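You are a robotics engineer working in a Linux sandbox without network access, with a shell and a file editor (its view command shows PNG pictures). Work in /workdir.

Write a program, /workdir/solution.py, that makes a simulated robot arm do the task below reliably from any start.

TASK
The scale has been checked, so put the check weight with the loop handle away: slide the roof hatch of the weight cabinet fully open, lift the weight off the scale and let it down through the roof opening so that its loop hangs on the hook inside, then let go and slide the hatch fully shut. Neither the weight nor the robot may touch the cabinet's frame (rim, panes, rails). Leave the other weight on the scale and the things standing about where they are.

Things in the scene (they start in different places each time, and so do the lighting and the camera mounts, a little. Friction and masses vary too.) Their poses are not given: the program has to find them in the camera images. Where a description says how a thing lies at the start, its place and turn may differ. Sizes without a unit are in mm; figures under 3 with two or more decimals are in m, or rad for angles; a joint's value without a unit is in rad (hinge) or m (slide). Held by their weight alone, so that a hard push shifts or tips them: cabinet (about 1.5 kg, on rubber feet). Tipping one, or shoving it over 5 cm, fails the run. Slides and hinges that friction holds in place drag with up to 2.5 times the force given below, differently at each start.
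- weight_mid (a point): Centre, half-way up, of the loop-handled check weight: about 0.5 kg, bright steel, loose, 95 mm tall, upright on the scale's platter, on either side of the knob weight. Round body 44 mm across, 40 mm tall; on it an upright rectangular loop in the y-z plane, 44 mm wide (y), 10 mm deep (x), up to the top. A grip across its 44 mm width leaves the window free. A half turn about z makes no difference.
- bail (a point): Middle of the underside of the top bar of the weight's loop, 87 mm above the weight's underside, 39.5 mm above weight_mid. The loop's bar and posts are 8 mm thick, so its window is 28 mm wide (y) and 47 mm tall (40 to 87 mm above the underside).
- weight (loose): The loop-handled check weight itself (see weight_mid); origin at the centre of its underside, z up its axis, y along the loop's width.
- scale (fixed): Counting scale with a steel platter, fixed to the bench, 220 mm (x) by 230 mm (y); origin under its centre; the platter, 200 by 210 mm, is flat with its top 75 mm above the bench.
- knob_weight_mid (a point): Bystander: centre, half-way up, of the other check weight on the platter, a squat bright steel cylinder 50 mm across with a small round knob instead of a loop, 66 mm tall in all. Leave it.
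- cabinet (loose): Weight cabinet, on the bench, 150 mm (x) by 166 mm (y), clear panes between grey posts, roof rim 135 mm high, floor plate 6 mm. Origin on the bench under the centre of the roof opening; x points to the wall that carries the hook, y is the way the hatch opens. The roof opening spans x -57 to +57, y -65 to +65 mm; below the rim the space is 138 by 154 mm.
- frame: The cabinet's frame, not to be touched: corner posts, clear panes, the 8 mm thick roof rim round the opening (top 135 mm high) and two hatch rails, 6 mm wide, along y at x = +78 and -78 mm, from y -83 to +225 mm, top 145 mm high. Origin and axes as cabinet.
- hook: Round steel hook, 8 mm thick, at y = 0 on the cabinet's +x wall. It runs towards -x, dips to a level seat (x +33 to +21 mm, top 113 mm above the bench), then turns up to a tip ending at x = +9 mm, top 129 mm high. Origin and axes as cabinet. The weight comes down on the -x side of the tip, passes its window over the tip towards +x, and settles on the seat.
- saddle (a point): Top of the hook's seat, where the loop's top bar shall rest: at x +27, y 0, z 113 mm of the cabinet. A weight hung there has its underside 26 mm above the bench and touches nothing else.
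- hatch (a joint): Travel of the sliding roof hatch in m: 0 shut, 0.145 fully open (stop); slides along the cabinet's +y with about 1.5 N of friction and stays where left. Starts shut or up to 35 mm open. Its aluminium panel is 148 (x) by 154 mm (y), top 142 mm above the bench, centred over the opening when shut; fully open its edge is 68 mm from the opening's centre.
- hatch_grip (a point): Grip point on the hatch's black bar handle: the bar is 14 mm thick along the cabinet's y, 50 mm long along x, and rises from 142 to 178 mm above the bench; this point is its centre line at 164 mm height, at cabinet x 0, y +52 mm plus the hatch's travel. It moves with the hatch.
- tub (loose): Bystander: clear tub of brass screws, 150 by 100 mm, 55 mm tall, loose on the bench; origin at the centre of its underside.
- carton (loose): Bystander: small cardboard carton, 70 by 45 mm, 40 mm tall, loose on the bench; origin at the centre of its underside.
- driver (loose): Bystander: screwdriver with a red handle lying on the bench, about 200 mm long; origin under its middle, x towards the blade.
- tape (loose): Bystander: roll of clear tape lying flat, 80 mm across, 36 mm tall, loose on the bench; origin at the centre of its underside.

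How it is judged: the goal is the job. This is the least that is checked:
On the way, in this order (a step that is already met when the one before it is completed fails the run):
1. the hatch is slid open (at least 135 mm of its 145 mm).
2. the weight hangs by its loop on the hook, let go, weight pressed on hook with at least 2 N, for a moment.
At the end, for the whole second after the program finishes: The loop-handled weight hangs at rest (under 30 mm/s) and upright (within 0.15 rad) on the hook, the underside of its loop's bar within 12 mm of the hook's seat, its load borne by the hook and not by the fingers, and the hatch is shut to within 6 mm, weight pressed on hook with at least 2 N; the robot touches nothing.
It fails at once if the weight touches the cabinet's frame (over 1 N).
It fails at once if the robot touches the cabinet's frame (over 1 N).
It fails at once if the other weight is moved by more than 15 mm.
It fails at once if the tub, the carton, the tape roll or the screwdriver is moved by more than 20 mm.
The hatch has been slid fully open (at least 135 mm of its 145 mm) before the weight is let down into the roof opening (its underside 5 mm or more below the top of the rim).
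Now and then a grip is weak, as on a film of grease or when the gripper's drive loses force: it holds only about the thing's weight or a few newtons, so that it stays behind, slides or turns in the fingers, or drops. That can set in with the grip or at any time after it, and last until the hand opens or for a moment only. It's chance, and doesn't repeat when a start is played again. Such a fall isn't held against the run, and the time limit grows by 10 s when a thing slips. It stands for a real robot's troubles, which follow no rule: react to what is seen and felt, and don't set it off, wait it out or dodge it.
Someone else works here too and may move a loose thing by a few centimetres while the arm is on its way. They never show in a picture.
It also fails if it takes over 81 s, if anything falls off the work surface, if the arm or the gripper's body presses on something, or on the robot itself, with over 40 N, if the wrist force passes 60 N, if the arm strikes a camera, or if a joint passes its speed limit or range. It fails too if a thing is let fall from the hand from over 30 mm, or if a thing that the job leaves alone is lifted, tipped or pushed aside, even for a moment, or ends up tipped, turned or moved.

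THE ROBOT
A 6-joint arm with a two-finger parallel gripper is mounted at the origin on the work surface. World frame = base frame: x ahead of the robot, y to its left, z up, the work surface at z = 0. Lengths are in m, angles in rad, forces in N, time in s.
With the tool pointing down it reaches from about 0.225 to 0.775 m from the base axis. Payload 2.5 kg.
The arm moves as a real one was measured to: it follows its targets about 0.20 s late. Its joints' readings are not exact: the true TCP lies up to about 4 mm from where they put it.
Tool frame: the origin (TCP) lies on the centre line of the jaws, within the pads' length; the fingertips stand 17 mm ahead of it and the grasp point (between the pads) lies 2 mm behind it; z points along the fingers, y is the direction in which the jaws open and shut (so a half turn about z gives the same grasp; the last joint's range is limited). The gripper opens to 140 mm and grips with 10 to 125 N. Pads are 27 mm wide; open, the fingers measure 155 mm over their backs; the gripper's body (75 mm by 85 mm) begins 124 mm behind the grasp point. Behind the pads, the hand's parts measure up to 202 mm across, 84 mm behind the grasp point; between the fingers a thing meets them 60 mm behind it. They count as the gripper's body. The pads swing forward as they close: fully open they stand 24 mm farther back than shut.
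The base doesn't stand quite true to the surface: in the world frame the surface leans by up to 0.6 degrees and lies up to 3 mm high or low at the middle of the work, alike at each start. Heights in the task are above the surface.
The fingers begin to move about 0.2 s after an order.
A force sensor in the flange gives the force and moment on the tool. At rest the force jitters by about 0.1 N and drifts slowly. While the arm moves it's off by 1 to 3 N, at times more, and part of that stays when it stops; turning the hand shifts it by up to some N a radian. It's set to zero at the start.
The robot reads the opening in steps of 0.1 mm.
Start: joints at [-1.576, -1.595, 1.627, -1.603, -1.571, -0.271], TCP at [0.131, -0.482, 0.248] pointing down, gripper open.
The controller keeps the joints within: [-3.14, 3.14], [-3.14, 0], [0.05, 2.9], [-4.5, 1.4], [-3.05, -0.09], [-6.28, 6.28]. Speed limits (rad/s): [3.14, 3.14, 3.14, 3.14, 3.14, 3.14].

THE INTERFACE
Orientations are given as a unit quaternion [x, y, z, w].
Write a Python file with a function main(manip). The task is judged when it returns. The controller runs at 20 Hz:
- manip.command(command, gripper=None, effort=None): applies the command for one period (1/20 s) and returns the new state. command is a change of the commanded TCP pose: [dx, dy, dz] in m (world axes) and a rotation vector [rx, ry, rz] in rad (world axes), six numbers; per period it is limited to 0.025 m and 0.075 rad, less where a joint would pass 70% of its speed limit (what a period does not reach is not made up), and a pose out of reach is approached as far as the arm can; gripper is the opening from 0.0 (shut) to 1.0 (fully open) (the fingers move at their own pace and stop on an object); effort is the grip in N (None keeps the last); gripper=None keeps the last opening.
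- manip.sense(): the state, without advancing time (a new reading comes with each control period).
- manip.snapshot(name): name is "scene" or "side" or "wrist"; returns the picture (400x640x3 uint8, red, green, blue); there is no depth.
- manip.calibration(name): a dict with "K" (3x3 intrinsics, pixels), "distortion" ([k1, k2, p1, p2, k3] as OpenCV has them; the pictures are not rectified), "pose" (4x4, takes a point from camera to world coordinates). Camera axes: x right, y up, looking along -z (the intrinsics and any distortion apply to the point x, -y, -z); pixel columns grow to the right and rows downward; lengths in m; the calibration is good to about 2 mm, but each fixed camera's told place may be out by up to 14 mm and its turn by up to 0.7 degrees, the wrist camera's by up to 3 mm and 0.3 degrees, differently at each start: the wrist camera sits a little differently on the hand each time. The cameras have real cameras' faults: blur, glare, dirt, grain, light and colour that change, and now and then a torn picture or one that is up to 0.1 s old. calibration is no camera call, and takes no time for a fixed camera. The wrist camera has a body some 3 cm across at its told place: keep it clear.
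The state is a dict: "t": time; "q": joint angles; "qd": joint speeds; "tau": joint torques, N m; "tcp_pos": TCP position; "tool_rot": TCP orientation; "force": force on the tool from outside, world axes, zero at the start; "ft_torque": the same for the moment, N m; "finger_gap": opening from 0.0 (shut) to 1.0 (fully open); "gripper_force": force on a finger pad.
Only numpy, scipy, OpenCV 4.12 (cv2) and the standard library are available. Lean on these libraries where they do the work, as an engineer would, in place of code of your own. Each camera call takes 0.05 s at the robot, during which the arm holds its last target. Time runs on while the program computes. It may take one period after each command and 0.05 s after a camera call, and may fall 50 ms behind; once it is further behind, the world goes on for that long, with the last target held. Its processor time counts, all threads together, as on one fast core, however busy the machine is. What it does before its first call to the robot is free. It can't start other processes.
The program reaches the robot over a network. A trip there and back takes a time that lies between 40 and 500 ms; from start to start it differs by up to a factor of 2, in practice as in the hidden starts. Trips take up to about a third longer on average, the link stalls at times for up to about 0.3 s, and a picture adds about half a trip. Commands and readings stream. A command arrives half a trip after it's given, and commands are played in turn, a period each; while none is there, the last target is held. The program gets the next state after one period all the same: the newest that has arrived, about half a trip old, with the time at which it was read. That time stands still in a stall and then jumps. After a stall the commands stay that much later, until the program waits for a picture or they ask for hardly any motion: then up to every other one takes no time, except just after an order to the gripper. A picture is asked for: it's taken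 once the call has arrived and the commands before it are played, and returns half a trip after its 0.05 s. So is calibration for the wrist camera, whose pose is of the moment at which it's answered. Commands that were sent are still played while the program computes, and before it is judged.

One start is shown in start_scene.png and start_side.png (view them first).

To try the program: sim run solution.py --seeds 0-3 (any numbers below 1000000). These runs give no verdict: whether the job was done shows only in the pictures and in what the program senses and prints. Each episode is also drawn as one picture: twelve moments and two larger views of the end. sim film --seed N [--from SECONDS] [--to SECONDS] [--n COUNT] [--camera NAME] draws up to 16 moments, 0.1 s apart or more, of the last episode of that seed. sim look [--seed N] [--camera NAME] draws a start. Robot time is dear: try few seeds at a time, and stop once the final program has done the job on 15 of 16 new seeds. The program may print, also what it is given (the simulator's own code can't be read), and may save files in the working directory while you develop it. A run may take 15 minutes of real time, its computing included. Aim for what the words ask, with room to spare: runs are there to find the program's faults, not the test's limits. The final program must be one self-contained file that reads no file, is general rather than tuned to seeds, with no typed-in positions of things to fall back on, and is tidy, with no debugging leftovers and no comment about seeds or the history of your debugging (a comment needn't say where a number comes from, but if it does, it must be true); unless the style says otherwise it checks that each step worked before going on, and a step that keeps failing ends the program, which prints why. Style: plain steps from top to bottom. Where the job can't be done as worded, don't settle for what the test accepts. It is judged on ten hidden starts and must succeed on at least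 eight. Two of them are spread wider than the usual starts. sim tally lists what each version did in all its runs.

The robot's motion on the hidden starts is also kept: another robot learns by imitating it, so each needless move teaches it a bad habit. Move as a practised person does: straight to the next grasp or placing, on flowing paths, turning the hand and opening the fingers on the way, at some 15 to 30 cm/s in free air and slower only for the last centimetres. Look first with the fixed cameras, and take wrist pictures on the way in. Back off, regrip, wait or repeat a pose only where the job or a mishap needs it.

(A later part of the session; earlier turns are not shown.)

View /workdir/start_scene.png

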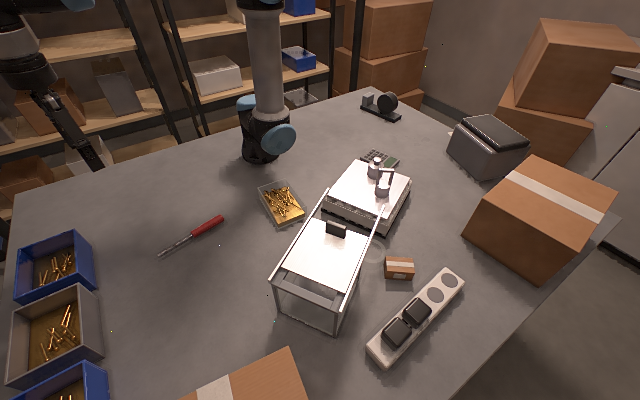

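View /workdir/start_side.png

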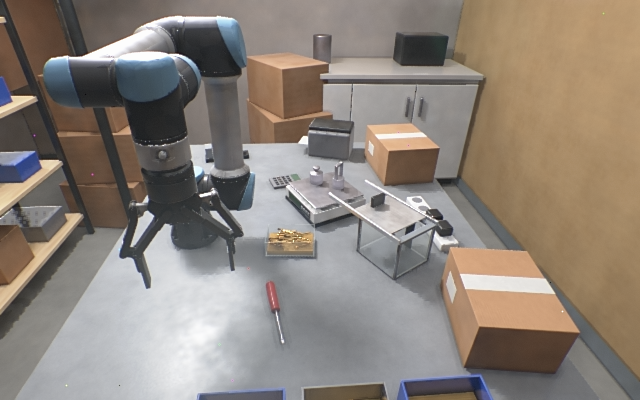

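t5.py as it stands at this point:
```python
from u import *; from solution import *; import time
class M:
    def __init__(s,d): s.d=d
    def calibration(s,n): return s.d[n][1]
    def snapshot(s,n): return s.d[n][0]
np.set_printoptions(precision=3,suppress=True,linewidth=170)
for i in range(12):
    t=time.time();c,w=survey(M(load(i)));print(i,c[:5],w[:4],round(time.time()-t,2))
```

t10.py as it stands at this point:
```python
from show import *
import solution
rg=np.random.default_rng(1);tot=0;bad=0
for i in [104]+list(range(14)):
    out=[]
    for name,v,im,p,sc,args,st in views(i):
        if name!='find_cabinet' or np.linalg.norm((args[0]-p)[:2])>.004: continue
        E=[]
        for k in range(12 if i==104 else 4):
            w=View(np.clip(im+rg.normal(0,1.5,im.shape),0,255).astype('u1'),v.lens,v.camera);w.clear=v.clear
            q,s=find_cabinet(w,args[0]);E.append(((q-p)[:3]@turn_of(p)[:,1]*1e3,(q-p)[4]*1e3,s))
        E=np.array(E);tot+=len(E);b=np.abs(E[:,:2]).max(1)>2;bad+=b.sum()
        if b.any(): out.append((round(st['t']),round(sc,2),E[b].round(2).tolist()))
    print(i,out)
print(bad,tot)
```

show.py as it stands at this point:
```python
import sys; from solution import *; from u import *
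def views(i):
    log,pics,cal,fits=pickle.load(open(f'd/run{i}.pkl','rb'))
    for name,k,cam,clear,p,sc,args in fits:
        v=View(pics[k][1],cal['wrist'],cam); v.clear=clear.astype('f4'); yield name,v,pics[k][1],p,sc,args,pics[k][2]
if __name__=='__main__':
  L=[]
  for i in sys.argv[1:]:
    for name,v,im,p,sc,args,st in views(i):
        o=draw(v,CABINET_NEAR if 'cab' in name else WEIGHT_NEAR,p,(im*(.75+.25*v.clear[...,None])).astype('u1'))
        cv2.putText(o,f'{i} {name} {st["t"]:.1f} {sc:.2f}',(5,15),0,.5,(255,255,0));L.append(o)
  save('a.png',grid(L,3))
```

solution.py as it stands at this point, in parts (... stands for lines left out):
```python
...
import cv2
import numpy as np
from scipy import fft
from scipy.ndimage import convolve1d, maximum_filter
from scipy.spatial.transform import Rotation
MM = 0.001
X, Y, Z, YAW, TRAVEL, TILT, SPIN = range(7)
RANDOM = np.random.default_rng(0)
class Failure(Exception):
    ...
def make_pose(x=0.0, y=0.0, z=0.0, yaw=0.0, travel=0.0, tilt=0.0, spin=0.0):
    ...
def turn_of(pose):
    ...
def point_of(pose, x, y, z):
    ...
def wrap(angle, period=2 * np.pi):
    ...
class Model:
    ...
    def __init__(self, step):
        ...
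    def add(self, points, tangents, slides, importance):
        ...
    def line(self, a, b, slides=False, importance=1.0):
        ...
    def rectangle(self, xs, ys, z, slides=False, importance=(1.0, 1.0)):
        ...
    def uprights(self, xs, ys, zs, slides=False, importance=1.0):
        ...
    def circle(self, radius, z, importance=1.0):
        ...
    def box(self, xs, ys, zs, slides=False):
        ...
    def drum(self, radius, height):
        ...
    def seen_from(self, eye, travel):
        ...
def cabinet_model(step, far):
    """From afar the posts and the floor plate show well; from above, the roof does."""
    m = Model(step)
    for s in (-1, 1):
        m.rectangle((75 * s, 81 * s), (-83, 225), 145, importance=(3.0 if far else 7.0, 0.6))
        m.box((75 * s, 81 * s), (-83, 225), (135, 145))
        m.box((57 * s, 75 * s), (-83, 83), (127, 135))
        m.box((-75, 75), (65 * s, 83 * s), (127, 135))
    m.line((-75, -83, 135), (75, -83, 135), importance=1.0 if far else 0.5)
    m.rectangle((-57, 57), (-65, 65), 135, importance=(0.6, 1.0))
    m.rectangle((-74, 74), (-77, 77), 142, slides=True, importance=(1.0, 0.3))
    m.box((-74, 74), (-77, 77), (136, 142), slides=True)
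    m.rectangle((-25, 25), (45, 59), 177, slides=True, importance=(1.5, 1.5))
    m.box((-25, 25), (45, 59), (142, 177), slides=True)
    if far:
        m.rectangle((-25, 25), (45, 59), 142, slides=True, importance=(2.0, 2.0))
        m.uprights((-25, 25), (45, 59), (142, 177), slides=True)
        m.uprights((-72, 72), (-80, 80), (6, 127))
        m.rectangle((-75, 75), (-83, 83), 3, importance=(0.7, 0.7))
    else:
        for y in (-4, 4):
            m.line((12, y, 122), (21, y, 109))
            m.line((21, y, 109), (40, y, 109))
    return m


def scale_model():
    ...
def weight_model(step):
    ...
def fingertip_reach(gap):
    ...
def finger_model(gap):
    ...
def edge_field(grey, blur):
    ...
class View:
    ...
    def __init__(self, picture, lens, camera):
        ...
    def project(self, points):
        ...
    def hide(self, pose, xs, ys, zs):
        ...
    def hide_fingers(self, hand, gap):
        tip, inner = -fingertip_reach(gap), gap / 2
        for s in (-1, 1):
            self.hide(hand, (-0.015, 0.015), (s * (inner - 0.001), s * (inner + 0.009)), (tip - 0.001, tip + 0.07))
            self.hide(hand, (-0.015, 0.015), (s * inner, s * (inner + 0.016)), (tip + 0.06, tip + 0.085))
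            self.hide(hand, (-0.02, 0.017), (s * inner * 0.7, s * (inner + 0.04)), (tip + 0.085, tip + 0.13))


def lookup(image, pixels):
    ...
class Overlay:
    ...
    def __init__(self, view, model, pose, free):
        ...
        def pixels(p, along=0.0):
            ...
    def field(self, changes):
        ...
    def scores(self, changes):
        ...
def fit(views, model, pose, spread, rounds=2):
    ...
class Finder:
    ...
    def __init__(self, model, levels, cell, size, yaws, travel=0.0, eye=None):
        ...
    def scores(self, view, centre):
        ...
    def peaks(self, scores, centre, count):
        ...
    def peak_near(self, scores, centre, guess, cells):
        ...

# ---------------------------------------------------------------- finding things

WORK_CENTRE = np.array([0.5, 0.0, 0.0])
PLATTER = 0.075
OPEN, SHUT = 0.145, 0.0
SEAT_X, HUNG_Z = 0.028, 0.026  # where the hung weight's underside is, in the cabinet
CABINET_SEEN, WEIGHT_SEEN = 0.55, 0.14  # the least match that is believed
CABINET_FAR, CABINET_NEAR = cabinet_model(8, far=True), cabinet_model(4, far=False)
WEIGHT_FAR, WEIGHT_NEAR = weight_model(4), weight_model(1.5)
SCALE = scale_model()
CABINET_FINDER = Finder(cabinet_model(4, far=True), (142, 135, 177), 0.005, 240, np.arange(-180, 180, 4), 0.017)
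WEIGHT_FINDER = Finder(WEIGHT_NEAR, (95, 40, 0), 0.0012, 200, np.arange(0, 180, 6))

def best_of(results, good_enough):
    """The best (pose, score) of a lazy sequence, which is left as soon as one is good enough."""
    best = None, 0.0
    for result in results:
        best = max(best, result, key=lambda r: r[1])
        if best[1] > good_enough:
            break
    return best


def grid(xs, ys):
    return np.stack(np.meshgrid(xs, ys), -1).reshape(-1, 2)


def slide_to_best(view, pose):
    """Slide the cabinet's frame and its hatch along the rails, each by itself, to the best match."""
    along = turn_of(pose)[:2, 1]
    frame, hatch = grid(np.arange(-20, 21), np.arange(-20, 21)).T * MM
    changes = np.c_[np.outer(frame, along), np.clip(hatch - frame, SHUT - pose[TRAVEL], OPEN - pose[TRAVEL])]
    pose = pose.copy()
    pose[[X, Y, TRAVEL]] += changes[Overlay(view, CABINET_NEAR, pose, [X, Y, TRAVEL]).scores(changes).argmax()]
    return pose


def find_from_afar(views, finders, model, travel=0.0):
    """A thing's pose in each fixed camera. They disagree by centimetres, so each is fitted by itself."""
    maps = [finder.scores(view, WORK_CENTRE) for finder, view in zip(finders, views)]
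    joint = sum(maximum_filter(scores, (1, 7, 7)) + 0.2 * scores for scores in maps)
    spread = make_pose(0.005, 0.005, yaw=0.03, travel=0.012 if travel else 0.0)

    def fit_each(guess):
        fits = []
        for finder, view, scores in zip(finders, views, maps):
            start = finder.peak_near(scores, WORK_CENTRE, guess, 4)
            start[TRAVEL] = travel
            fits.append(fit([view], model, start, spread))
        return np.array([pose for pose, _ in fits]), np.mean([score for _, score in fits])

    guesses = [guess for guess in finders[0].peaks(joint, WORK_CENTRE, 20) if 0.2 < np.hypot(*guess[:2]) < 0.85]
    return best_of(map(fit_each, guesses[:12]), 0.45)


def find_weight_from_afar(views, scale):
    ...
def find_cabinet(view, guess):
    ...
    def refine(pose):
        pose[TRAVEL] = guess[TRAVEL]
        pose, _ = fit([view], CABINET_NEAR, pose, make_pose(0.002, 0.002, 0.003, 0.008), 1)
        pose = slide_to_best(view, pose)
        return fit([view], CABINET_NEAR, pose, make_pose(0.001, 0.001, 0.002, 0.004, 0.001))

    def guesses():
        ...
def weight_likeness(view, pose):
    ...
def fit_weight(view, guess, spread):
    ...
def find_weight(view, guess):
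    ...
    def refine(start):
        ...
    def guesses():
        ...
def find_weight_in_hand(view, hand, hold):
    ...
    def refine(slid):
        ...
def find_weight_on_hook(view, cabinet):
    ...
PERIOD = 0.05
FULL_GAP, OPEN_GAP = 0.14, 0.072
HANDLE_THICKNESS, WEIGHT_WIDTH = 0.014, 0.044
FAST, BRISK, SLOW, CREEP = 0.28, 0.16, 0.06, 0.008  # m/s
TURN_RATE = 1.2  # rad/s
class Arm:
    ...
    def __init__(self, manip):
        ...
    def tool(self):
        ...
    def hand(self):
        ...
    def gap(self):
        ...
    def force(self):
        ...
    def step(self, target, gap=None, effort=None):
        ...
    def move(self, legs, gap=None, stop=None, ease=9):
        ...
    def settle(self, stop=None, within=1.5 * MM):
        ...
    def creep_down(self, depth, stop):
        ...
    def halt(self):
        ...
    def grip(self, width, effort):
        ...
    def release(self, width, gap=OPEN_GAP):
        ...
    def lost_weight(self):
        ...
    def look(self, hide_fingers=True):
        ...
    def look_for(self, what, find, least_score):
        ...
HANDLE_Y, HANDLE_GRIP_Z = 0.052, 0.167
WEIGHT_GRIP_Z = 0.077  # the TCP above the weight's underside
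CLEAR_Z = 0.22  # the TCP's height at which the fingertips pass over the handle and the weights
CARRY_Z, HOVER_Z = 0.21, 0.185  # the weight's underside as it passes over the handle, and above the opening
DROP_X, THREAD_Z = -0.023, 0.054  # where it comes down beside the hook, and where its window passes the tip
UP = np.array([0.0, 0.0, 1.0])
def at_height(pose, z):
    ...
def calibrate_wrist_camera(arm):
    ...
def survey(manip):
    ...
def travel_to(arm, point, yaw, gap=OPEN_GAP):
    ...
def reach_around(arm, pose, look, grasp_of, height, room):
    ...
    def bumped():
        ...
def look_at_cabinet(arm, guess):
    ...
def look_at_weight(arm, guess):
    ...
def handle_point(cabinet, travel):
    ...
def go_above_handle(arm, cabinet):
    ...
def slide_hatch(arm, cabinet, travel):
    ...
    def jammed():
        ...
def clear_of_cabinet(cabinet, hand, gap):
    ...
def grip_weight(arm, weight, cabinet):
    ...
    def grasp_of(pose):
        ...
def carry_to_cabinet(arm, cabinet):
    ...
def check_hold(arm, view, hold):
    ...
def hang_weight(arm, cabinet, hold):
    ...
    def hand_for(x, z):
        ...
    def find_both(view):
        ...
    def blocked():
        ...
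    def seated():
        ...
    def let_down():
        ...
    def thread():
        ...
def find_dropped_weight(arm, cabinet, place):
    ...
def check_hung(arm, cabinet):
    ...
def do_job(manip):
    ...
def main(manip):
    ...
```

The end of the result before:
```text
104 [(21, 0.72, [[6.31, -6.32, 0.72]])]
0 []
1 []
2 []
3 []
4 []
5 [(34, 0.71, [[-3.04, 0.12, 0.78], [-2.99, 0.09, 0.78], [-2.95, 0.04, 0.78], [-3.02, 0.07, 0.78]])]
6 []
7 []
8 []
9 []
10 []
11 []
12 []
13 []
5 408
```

```bash
cd /workdir; python3 - <<'E'
s=open('solution.py').read()
def rep(a,b):
    global s
    assert a in s,a
    s=s.replace(a,b)
rep('''    m.rectangle((-57, 57), (-65, 65), 135, importance=(0.6, 1.0))
''','''    m.line((-57, -65, 135), (57, -65, 135), importance=0.6)  # not the edge at +65, which the open hatch's mimics
''')
rep('''        m.box((57 * s, 75 * s)''','''        m.line((57 * s, -65, 135), (57 * s, 65, 135))
        m.box((57 * s, 75 * s)''')
rep('''    pose = pose.copy()
    pose[[X, Y, TRAVEL]] += changes[Overlay(view, CABINET_NEAR, pose, [X, Y, TRAVEL]).scores(changes).argmax()]
''','''    scores = Overlay(view, CABINET_NEAR, pose, [X, Y, TRAVEL]).scores(changes)
    scores[np.abs(changes[:, 2]) < 0.0025] *= 1.015  # in doubt, the hatch is where it was left
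    pose = pose.copy()
    pose[[X, Y, TRAVEL]] += changes[scores.argmax()]
''')
open('solution.py','w').write(s)
E
sed -i 's/12 if i==104/30 if i==104/; s/ or np.linalg.norm((args\[0\]-p)\[:2\])>.004//' t10.py; python3 t10.py; python3 t5.py
```

```text
104 []
0 []
1 [(33, 0.81, [[3.21, -0.06, 0.7]])]
2 []
3 []
4 []
5 [(34, 0.71, [[-3.02, 0.1, 0.78], [-3.0, 0.08, 0.78], [-2.98, 0.07, 0.78], [-3.06, 0.15, 0.78]])]
6 []
7 [(4, 0.79, [[8.44, -8.45, 0.7], [2.75, -2.77, 0.73], [14.07, -14.06, 0.72]])]
8 []
9 []
10 []
11 []
12 []
13 []
8 606
0 [ 0.571 -0.298  0.     0.222  0.019] [ 0.504  0.273  0.075 -0.046] 2.51
1 [ 0.611 -0.209  0.    -0.31   0.011] [0.588 0.146 0.075 2.417] 2.5
2 [ 0.459 -0.344  0.    -0.337  0.023] [0.489 0.32  0.075 2.79 ] 2.16
3 [ 0.613 -0.184  0.     0.229  0.021] [0.498 0.204 0.075 0.976] 2.01
4 [ 0.549 -0.249  0.     0.389  0.033] [ 0.392  0.187  0.075 -0.049] 2.16
5 [ 0.638 -0.131  0.    -0.207  0.017] [0.523 0.178 0.075 1.976] 1.97
6 [ 0.589 -0.231  0.    -0.228  0.009] [0.569 0.219 0.075 0.427] 1.81
7 [ 0.575 -0.334  0.     0.17   0.019] [0.559 0.376 0.075 1.483] 1.87
8 [ 0.507 -0.173  0.    -0.177  0.022] [0.503 0.347 0.075 1.537] 2.59
9 [ 0.611 -0.237  0.    -0.38   0.023] [0.499 0.273 0.075 2.172] 2.43
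10 [ 0.578 -0.287  0.    -0.524  0.026] [0.507 0.1   0.075 1.264] 2.25
11 [ 0.429 -0.326  0.    -0.062  0.019] [0.549 0.237 0.075 0.888] 2.24
```

```bash
cd /workdir; python3 - <<'E'
s=open('solution.py').read()
a='''        pose = slide_to_best(view, pose)
        return fit([view], CABINET_NEAR, pose, make_pose(0.001, 0.001, 0.002, 0.004, 0.001))
'''
b='''        for _ in range(2):
            pose = slide_to_best(view, pose)
            pose, score = fit([view], CABINET_NEAR, pose, make_pose(0.001, 0.001, 0.002, 0.004, 0.001))
        return pose, score
'''
assert a in s
open('solution.py','w').write(s.replace(a,b))
E
sed -i 's/else 4/else 8/' t10.py; python3 t10.py
```

```text
104 [(3, 0.75, [[4.92, -6.39, 0.62], [4.94, -6.44, 0.62], [4.91, -6.42, 0.62]])]
0 []
1 []
2 [(3, 0.84, [[4.73, -5.96, 0.68], [20.59, -20.65, 0.78]])]
3 []
4 []
5 [(34, 0.71, [[-2.94, 0.02, 0.78], [-3.03, 0.11, 0.78], [-2.99, 0.08, 0.78], [-3.02, 0.1, 0.78], [-3.04, 0.12, 0.78], [-3.01, 0.09, 0.78], [-2.99, 0.07, 0.78], [-2.99, 0.07, 0.78]])]
6 []
7 []
8 []
9 []
10 []
11 []
12 []
13 []
13 1002
```

```bash
cd /workdir; cat > t11.py <<'E'
from show import *
import solution as S
np.set_printoptions(precision=1,suppress=True,linewidth=170)
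rg=np.random.default_rng(1)
for i in (104,2,7):
    name,v,im,p,sc,args,st=next(views(i)); T=[]
    def e(q): return np.r_[(q-p)[:3]@turn_of(p)*1e3,np.degrees(q[3]-p[3]),(q-p)[4]*1e3]
    f0=fit;s0=slide_to_best
    def ff(*a): r=f0(*a);T.append(('fit',e(r[0]),round(r[1],2)));return r
    def ss(*a): r=s0(*a);T.append(('scan',e(r)));return r
    S.fit=ff;S.slide_to_best=ss;n=0;print(i,'guess',e(args[0]))
    for k in range(30):
        T.clear();w=View(np.clip(im+rg.normal(0,1.5,im.shape),0,255).astype('u1'),v.lens,v.camera);w.clear=v.clear
        q,s=S.find_cabinet(w,args[0])
        if abs(e(q)[[1,4]]).max()>2:
            n+=1
            if n<2: [print('   ',*t) for t in T]
    print(i,n)
E
python3 t11.py
```

```text
104 guess [-4.5  4.8  4.5 -0.6  0.4]
    fit [-0.3  4.6 11.3 -0.1  0.4] 0.51
    scan [-0.3  5.6 11.3 -0.1 -7.6]
    fit [-0.3  4.9 10.7 -0.  -6.4] 0.62
    scan [-0.3  4.9 10.7 -0.  -6.4]
    fit [-0.3  4.9 10.7 -0.  -6.4] 0.62
    fit [ 6.1 -0.3 -0.4  0.1  0.4] 0.53
    scan [ 6.1  0.7 -0.4  0.1 -0.6]
    fit [ 6.1  0.6 -0.2  0.1 -0.6] 0.55
    scan [ 6.1  0.6 -0.2  0.1 -0.6]
    fit [ 6.1  0.6 -0.2  0.1 -0.6] 0.55
    fit [  0.2 153.    2.    0.2   0.4] 0.48
    scan [  0.2 138.    2.    0.2  15.4]
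    fit [  0.1 138.2   1.3   0.1  15.5] 0.52
    scan [  0.1 138.2   1.3   0.1  15.5]
    fit [  0.1 138.2   1.3   0.1  15.5] 0.53
    fit [ 6.2 -0.3 -0.2  0.1  0.4] 0.53
    scan [ 6.2  0.7 -0.2  0.1 -0.6]
    fit [ 6.1  0.5 -0.2  0.1 -0.5] 0.55
    scan [ 6.1  0.5 -0.2  0.1 -0.5]
    fit [ 6.1  0.5 -0.2  0.1 -0.5] 0.55
    fit [  0.1 153.3   1.5   0.1   0.4] 0.49
    scan [  0.1 138.3   1.5   0.1  15.4]
    fit [  0.1 138.1   1.3   0.1  15.6] 0.53
    scan [  0.1 138.1   1.3   0.1  15.6]
    fit [  0.1 138.1   1.3   0.1  15.6] 0.53
104 3
2 guess [ 6.3 12.3  4.6  0.  -0.9]
    fit [ 6.1 14.3 -0.4  0.  -0.9] 0.37
    scan [ 6.1 -0.7 -0.4  0.   1.1]
    fit [ 6.  -0.4 -0.7  0.   0.4] 0.57
    scan [ 6.  -0.4 -0.7  0.   0.4]
    fit [ 6.  -0.4 -0.7  0.   0.4] 0.57
    fit [ 6.3  0.7  0.   0.1 -0.9] 0.53
    scan [ 6.3 -0.3  0.   0.1  0.1]
    fit [ 6.  -0.4 -0.6  0.   0.3] 0.57
    scan [ 6.  -0.4 -0.6  0.   0.3]
    fit [ 6.  -0.4 -0.6  0.   0.3] 0.57
    fit [ 4.6 28.   1.6  2.2 -0.9] 0.24
    scan [ 4.9 20.   1.6  2.2 -6.9]
    fit [ 1.3 20.9 -0.   0.8 -7.5] 0.4
    scan [  1.3  17.9  -0.    0.8 -17.5]
    fit [ -0.   17.8  -0.3   0.  -17.8] 0.77
2 7
7 guess [-5.6 19.   5.4 -0.1 -9.3]
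7 0
```

```bash
cd /workdir; python3 - <<'E'
s=open('solution.py').read()
def rep(a,b):
    global s
    assert a in s,a
    s=s.replace(a,b)
rep('''def slide_to_best(view, pose):''','''def shift_to_best(view, pose):
    """Shift the cabinet in all three directions to the best match: its parallel edges can trap a fit."""
    across, along, up = np.meshgrid(np.arange(-8, 9), np.arange(-6, 7, 1.5), np.arange(-12, 13, 3))
    changes = np.c_[across.ravel(), along.ravel(), up.ravel()] @ turn_of(pose).T * MM
    return pose + make_pose(*changes[Overlay(view, CABINET_NEAR, pose, [X, Y, Z]).scores(changes).argmax()])


def slide_to_best(view, pose):''')
rep("make_pose(0.002, 0.002, 0.003, 0.008), 1)","make_pose(0.002, 0.002, yaw=0.008), 1)")
rep("pose = slide_to_best(view, pose)","pose = slide_to_best(view, shift_to_best(view, pose))")
rep("CABINET_SEEN, WEIGHT_SEEN = 0.55","CABINET_SEEN, WEIGHT_SEEN = 0.58")
open('solution.py','w').write(s)
E
sed -i 's/print(i,.guess/print(i,"guess"+'"'"'/' t11.py; python3 t11.py; sed -i 's/else 8/else 5/; s/E.append(((q-p)\[:3\]@turn_of(p)\[:,1\]\*1e3,/E.append((np.abs((q-p)[:2]).max()*1e3,/; s/^print(bad,tot)/print(bad,tot,mn)/; s/tot=0;/tot=0;mn=1;/; s/E=np.array(E);/E=np.array(E);mn=min(mn,E[:,2].min());/' t10.py; time python3 t10.py
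```

```text
104 guess [-4.5  4.8  4.5 -0.6  0.4]
104 0
2 guess [ 6.3 12.3  4.6  0.  -0.9]
2 0
7 guess [-5.6 19.   5.4 -0.1 -9.3]
    fit [-0.1 21.2  5.4  0.  -9.3] 0.44
    scan [ -0.1  14.7   2.4   0.  -15.3]
    fit [  0.1  17.8  -0.1   0.1 -17.9] 0.77
    scan [  0.1  17.8  -0.1   0.1 -17.9]
    fit [  0.1  17.8  -0.1   0.1 -17.8] 0.77
7 6
104 []
0 []
1 []
2 []
3 []
4 []
5 [(34, 0.71, [[2.97, 0.08, 0.78], [3.03, 0.12, 0.78], [3.0, 0.1, 0.78], [3.01, 0.12, 0.78], [2.99, 0.09, 0.78]])]
6 []
7 [(4, 0.79, [[17.55, -17.78, 0.77]])]
8 []
9 []
10 []
11 []
12 []
13 []
6 705 0.6728546023368835

real	1m53.270s
user	7m29.477s
sys	0m0.771s
```

```bash
cd /workdir; cat > t12.py <<'E'
from show import *
np.set_printoptions(precision=2,suppress=True,linewidth=190)
L=[]
for i in (7,2):
    name,v,im,p,sc,args,st=next(views(i)); a=turn_of(p)[:,1]
    q=p.copy();q[:3]+=a*.0178;q[4]-=.0178
    for r in(p,q):
        L.append(draw(v,CABINET_NEAR,r,im,3)[150:1100,1300:1900]);o=Overlay(v,CABINET_NEAR,r,[0,1,4]);f=np.arange(-20,21)*1e-3
        print(i,o.importance.sum(),o.scores(np.c_[np.outer(f,a[:2]),-f]).round())
        m=np.maximum((o.field(np.zeros((1,3)))[0]*o.across).sum(1),0);k=o.rows[:,7]>4;print(m[k],o.importance[k])
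save('a.png',grid(L,4)[:,:2400:1])
E
python3 t12.py
```

View /workdir/a.png

```text
7 315.55975 [204. 208. 213. 213. 207. 206. 206. 206. 206. 207. 208. 209. 209. 209. 210. 211. 212. 213. 216. 237. 250. 233. 227. 229. 219. 212. 211. 213. 218. 217. 210. 207. 210. 220. 218. 208. 206.
 213. 219. 210. 206.]
[0.   0.88 0.   0.12 0.79 0.85 0.   0.  ] [4.28 4.26 0.   0.   5.4  5.43 5.4  5.43]
7 283.23633 [206. 215. 223. 218. 216. 213. 206. 206. 206. 207. 212. 214. 209. 205. 204. 205. 205. 205. 205. 211. 219. 212. 206. 211. 210. 204. 202. 201. 201. 201. 199. 199. 201. 211. 211. 201. 197.
 196. 195. 195. 195.]
[0.   0.   0.   0.   0.   0.   0.48 0.11] [0.   0.   0.   0.   5.41 5.43 5.4  5.43]
2 297.22052 [199. 204. 211. 207. 201. 202. 201. 203. 203. 203. 204. 205. 205. 205. 206. 208. 208. 206. 209. 230. 250. 231. 216. 220. 214. 209. 208. 207. 211. 220. 217. 208. 207. 206. 205. 204. 205.
 211. 217. 212. 212.]
[0.11 0.86 0.04 0.04 0.79 0.66 0.64 0.67] [0.   0.   0.   0.   5.35 5.38 5.36 5.38]
2 279.0528 [203. 212. 229. 224. 208. 204. 204. 204. 205. 204. 204. 204. 204. 204. 205. 204. 204. 203. 203. 209. 217. 213. 212. 216. 212. 204. 203. 202. 204. 213. 212. 203. 200. 200. 199. 199. 199.
 198. 197. 197. 197.]
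[0.  0.  0.1 0.  0.  0.  0.4 0. ] [0.   0.   0.   0.   5.36 5.38 5.36 5.38]
```

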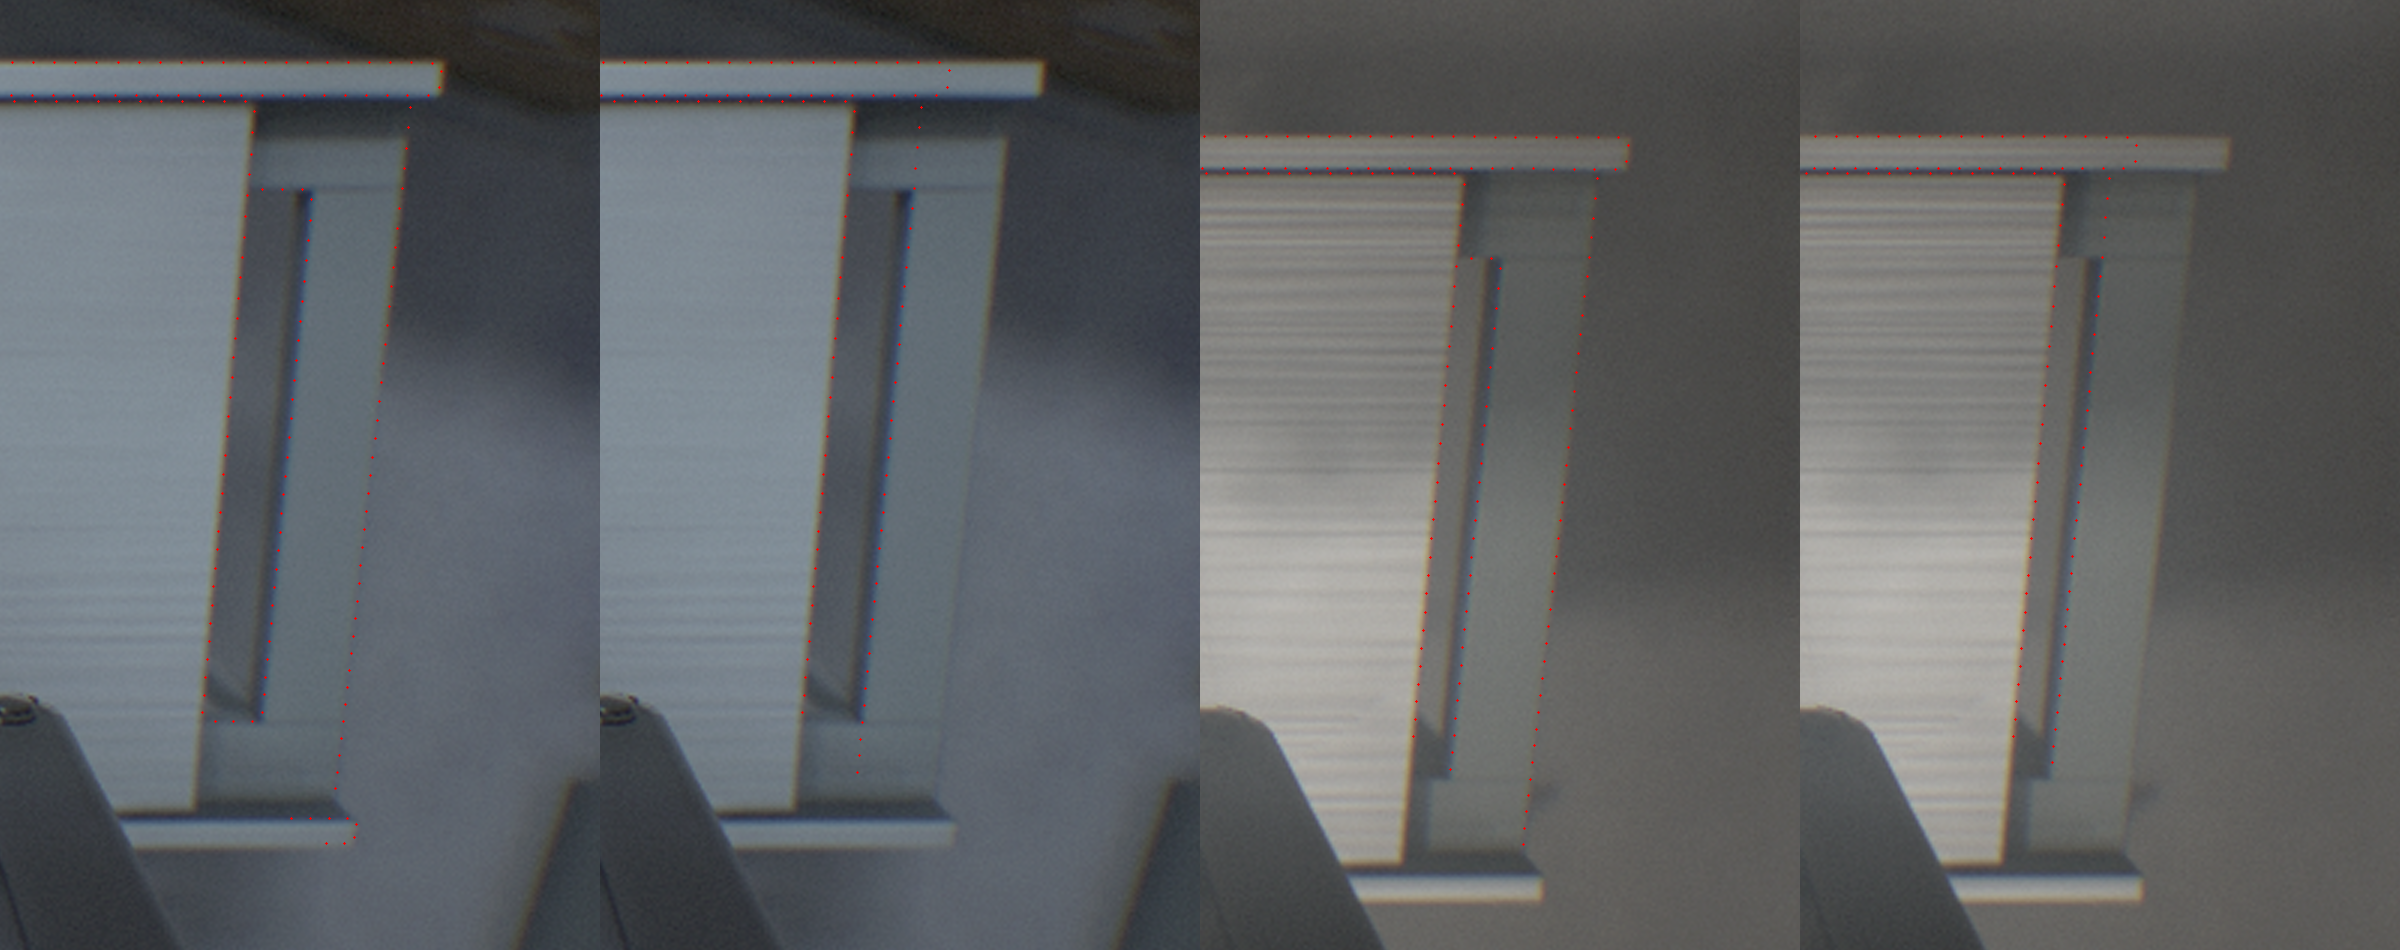

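```bash
cd /workdir; python3 - <<'E'
s=open('solution.py').read()
def rep(a,b):
    global s
    assert a in s,a
    s=s.replace(a,b)
rep("(s * inner * 0.7, s * (inner + 0.04))","(s * inner * 0.7, s * (inner * 0.6 + 0.036))")
a=s.index("def slide_to_best");b=s.index("def find_from_afar")
s=s[:a]+'''def slide_to_best(view, pose, likely_travel):
    """Slide the cabinet's frame and its hatch along the rails, each by itself, to the best match."""
    def scan(start, steps):
        frame, hatch = grid(steps, steps).T * MM
        travels = np.clip(start[TRAVEL] + hatch - frame, SHUT, OPEN)
        changes = np.c_[np.outer(frame, turn_of(start)[:2, Y]), travels - start[TRAVEL]]
        scores = Overlay(view, CABINET_NEAR, start, [X, Y, TRAVEL]).scores(changes)
        scores[np.abs(travels - likely_travel) < 0.0025] *= 1.015
        peaks = np.flatnonzero(scores == maximum_filter(scores.reshape(len(steps), -1), 5).ravel())
        return [(start + make_pose(*changes[i, :2], travel=changes[i, 2]), scores[i])
                for i in peaks[np.argsort(-scores[peaks])[:4]]]

    # Which edges the hatch covers changes as it slides, so the best few are scored afresh.
    return best_of((scan(peak, np.arange(-1, 1.1, 0.5))[0] for peak, _ in scan(pose, np.arange(-22, 23))), np.inf)[0]


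'''+s[b:]
rep("shift_to_best(view, pose))","shift_to_best(view, pose), guess[TRAVEL])")
rep('''    best = None, 0.0
''','''    best = None, -np.inf
''')
open('solution.py','w').write(s)
s=open('show.py').read()
s=s.replace("v.clear=clear.astype('f4');","v.hide_fingers(hand(pics[k][2]),pics[k][2]['finger_gap']*.14); v.clear*=(clear if any(f[1]==k and 'in_hand' in f[0] for f in fits) else 1);")
open('show.py','w').write(s)
E
python3 t11.py; OMP_NUM_THREADS=1 OPENBLAS_NUM_THREADS=1 python3 t10.py; python3 show.py 7
```

View /workdir/a.png

```text
104 guess [-4.5  4.8  4.5 -0.6  0.4]
104 0
2 guess [ 6.3 12.3  4.6  0.  -0.9]
2 0
7 guess [-5.6 19.   5.4 -0.1 -9.3]
7 0
104 []
0 []
1 []
2 []
3 []
4 []
5 [(34, 0.71, [[3.01, 0.11, 0.75], [3.01, 0.11, 0.75], [3.01, 0.1, 0.75], [3.01, 0.12, 0.75], [2.96, 0.07, 0.75]])]
6 []
7 []
8 []
9 []
10 []
11 []
12 []
13 []
5 705 0.6490064263343811
```

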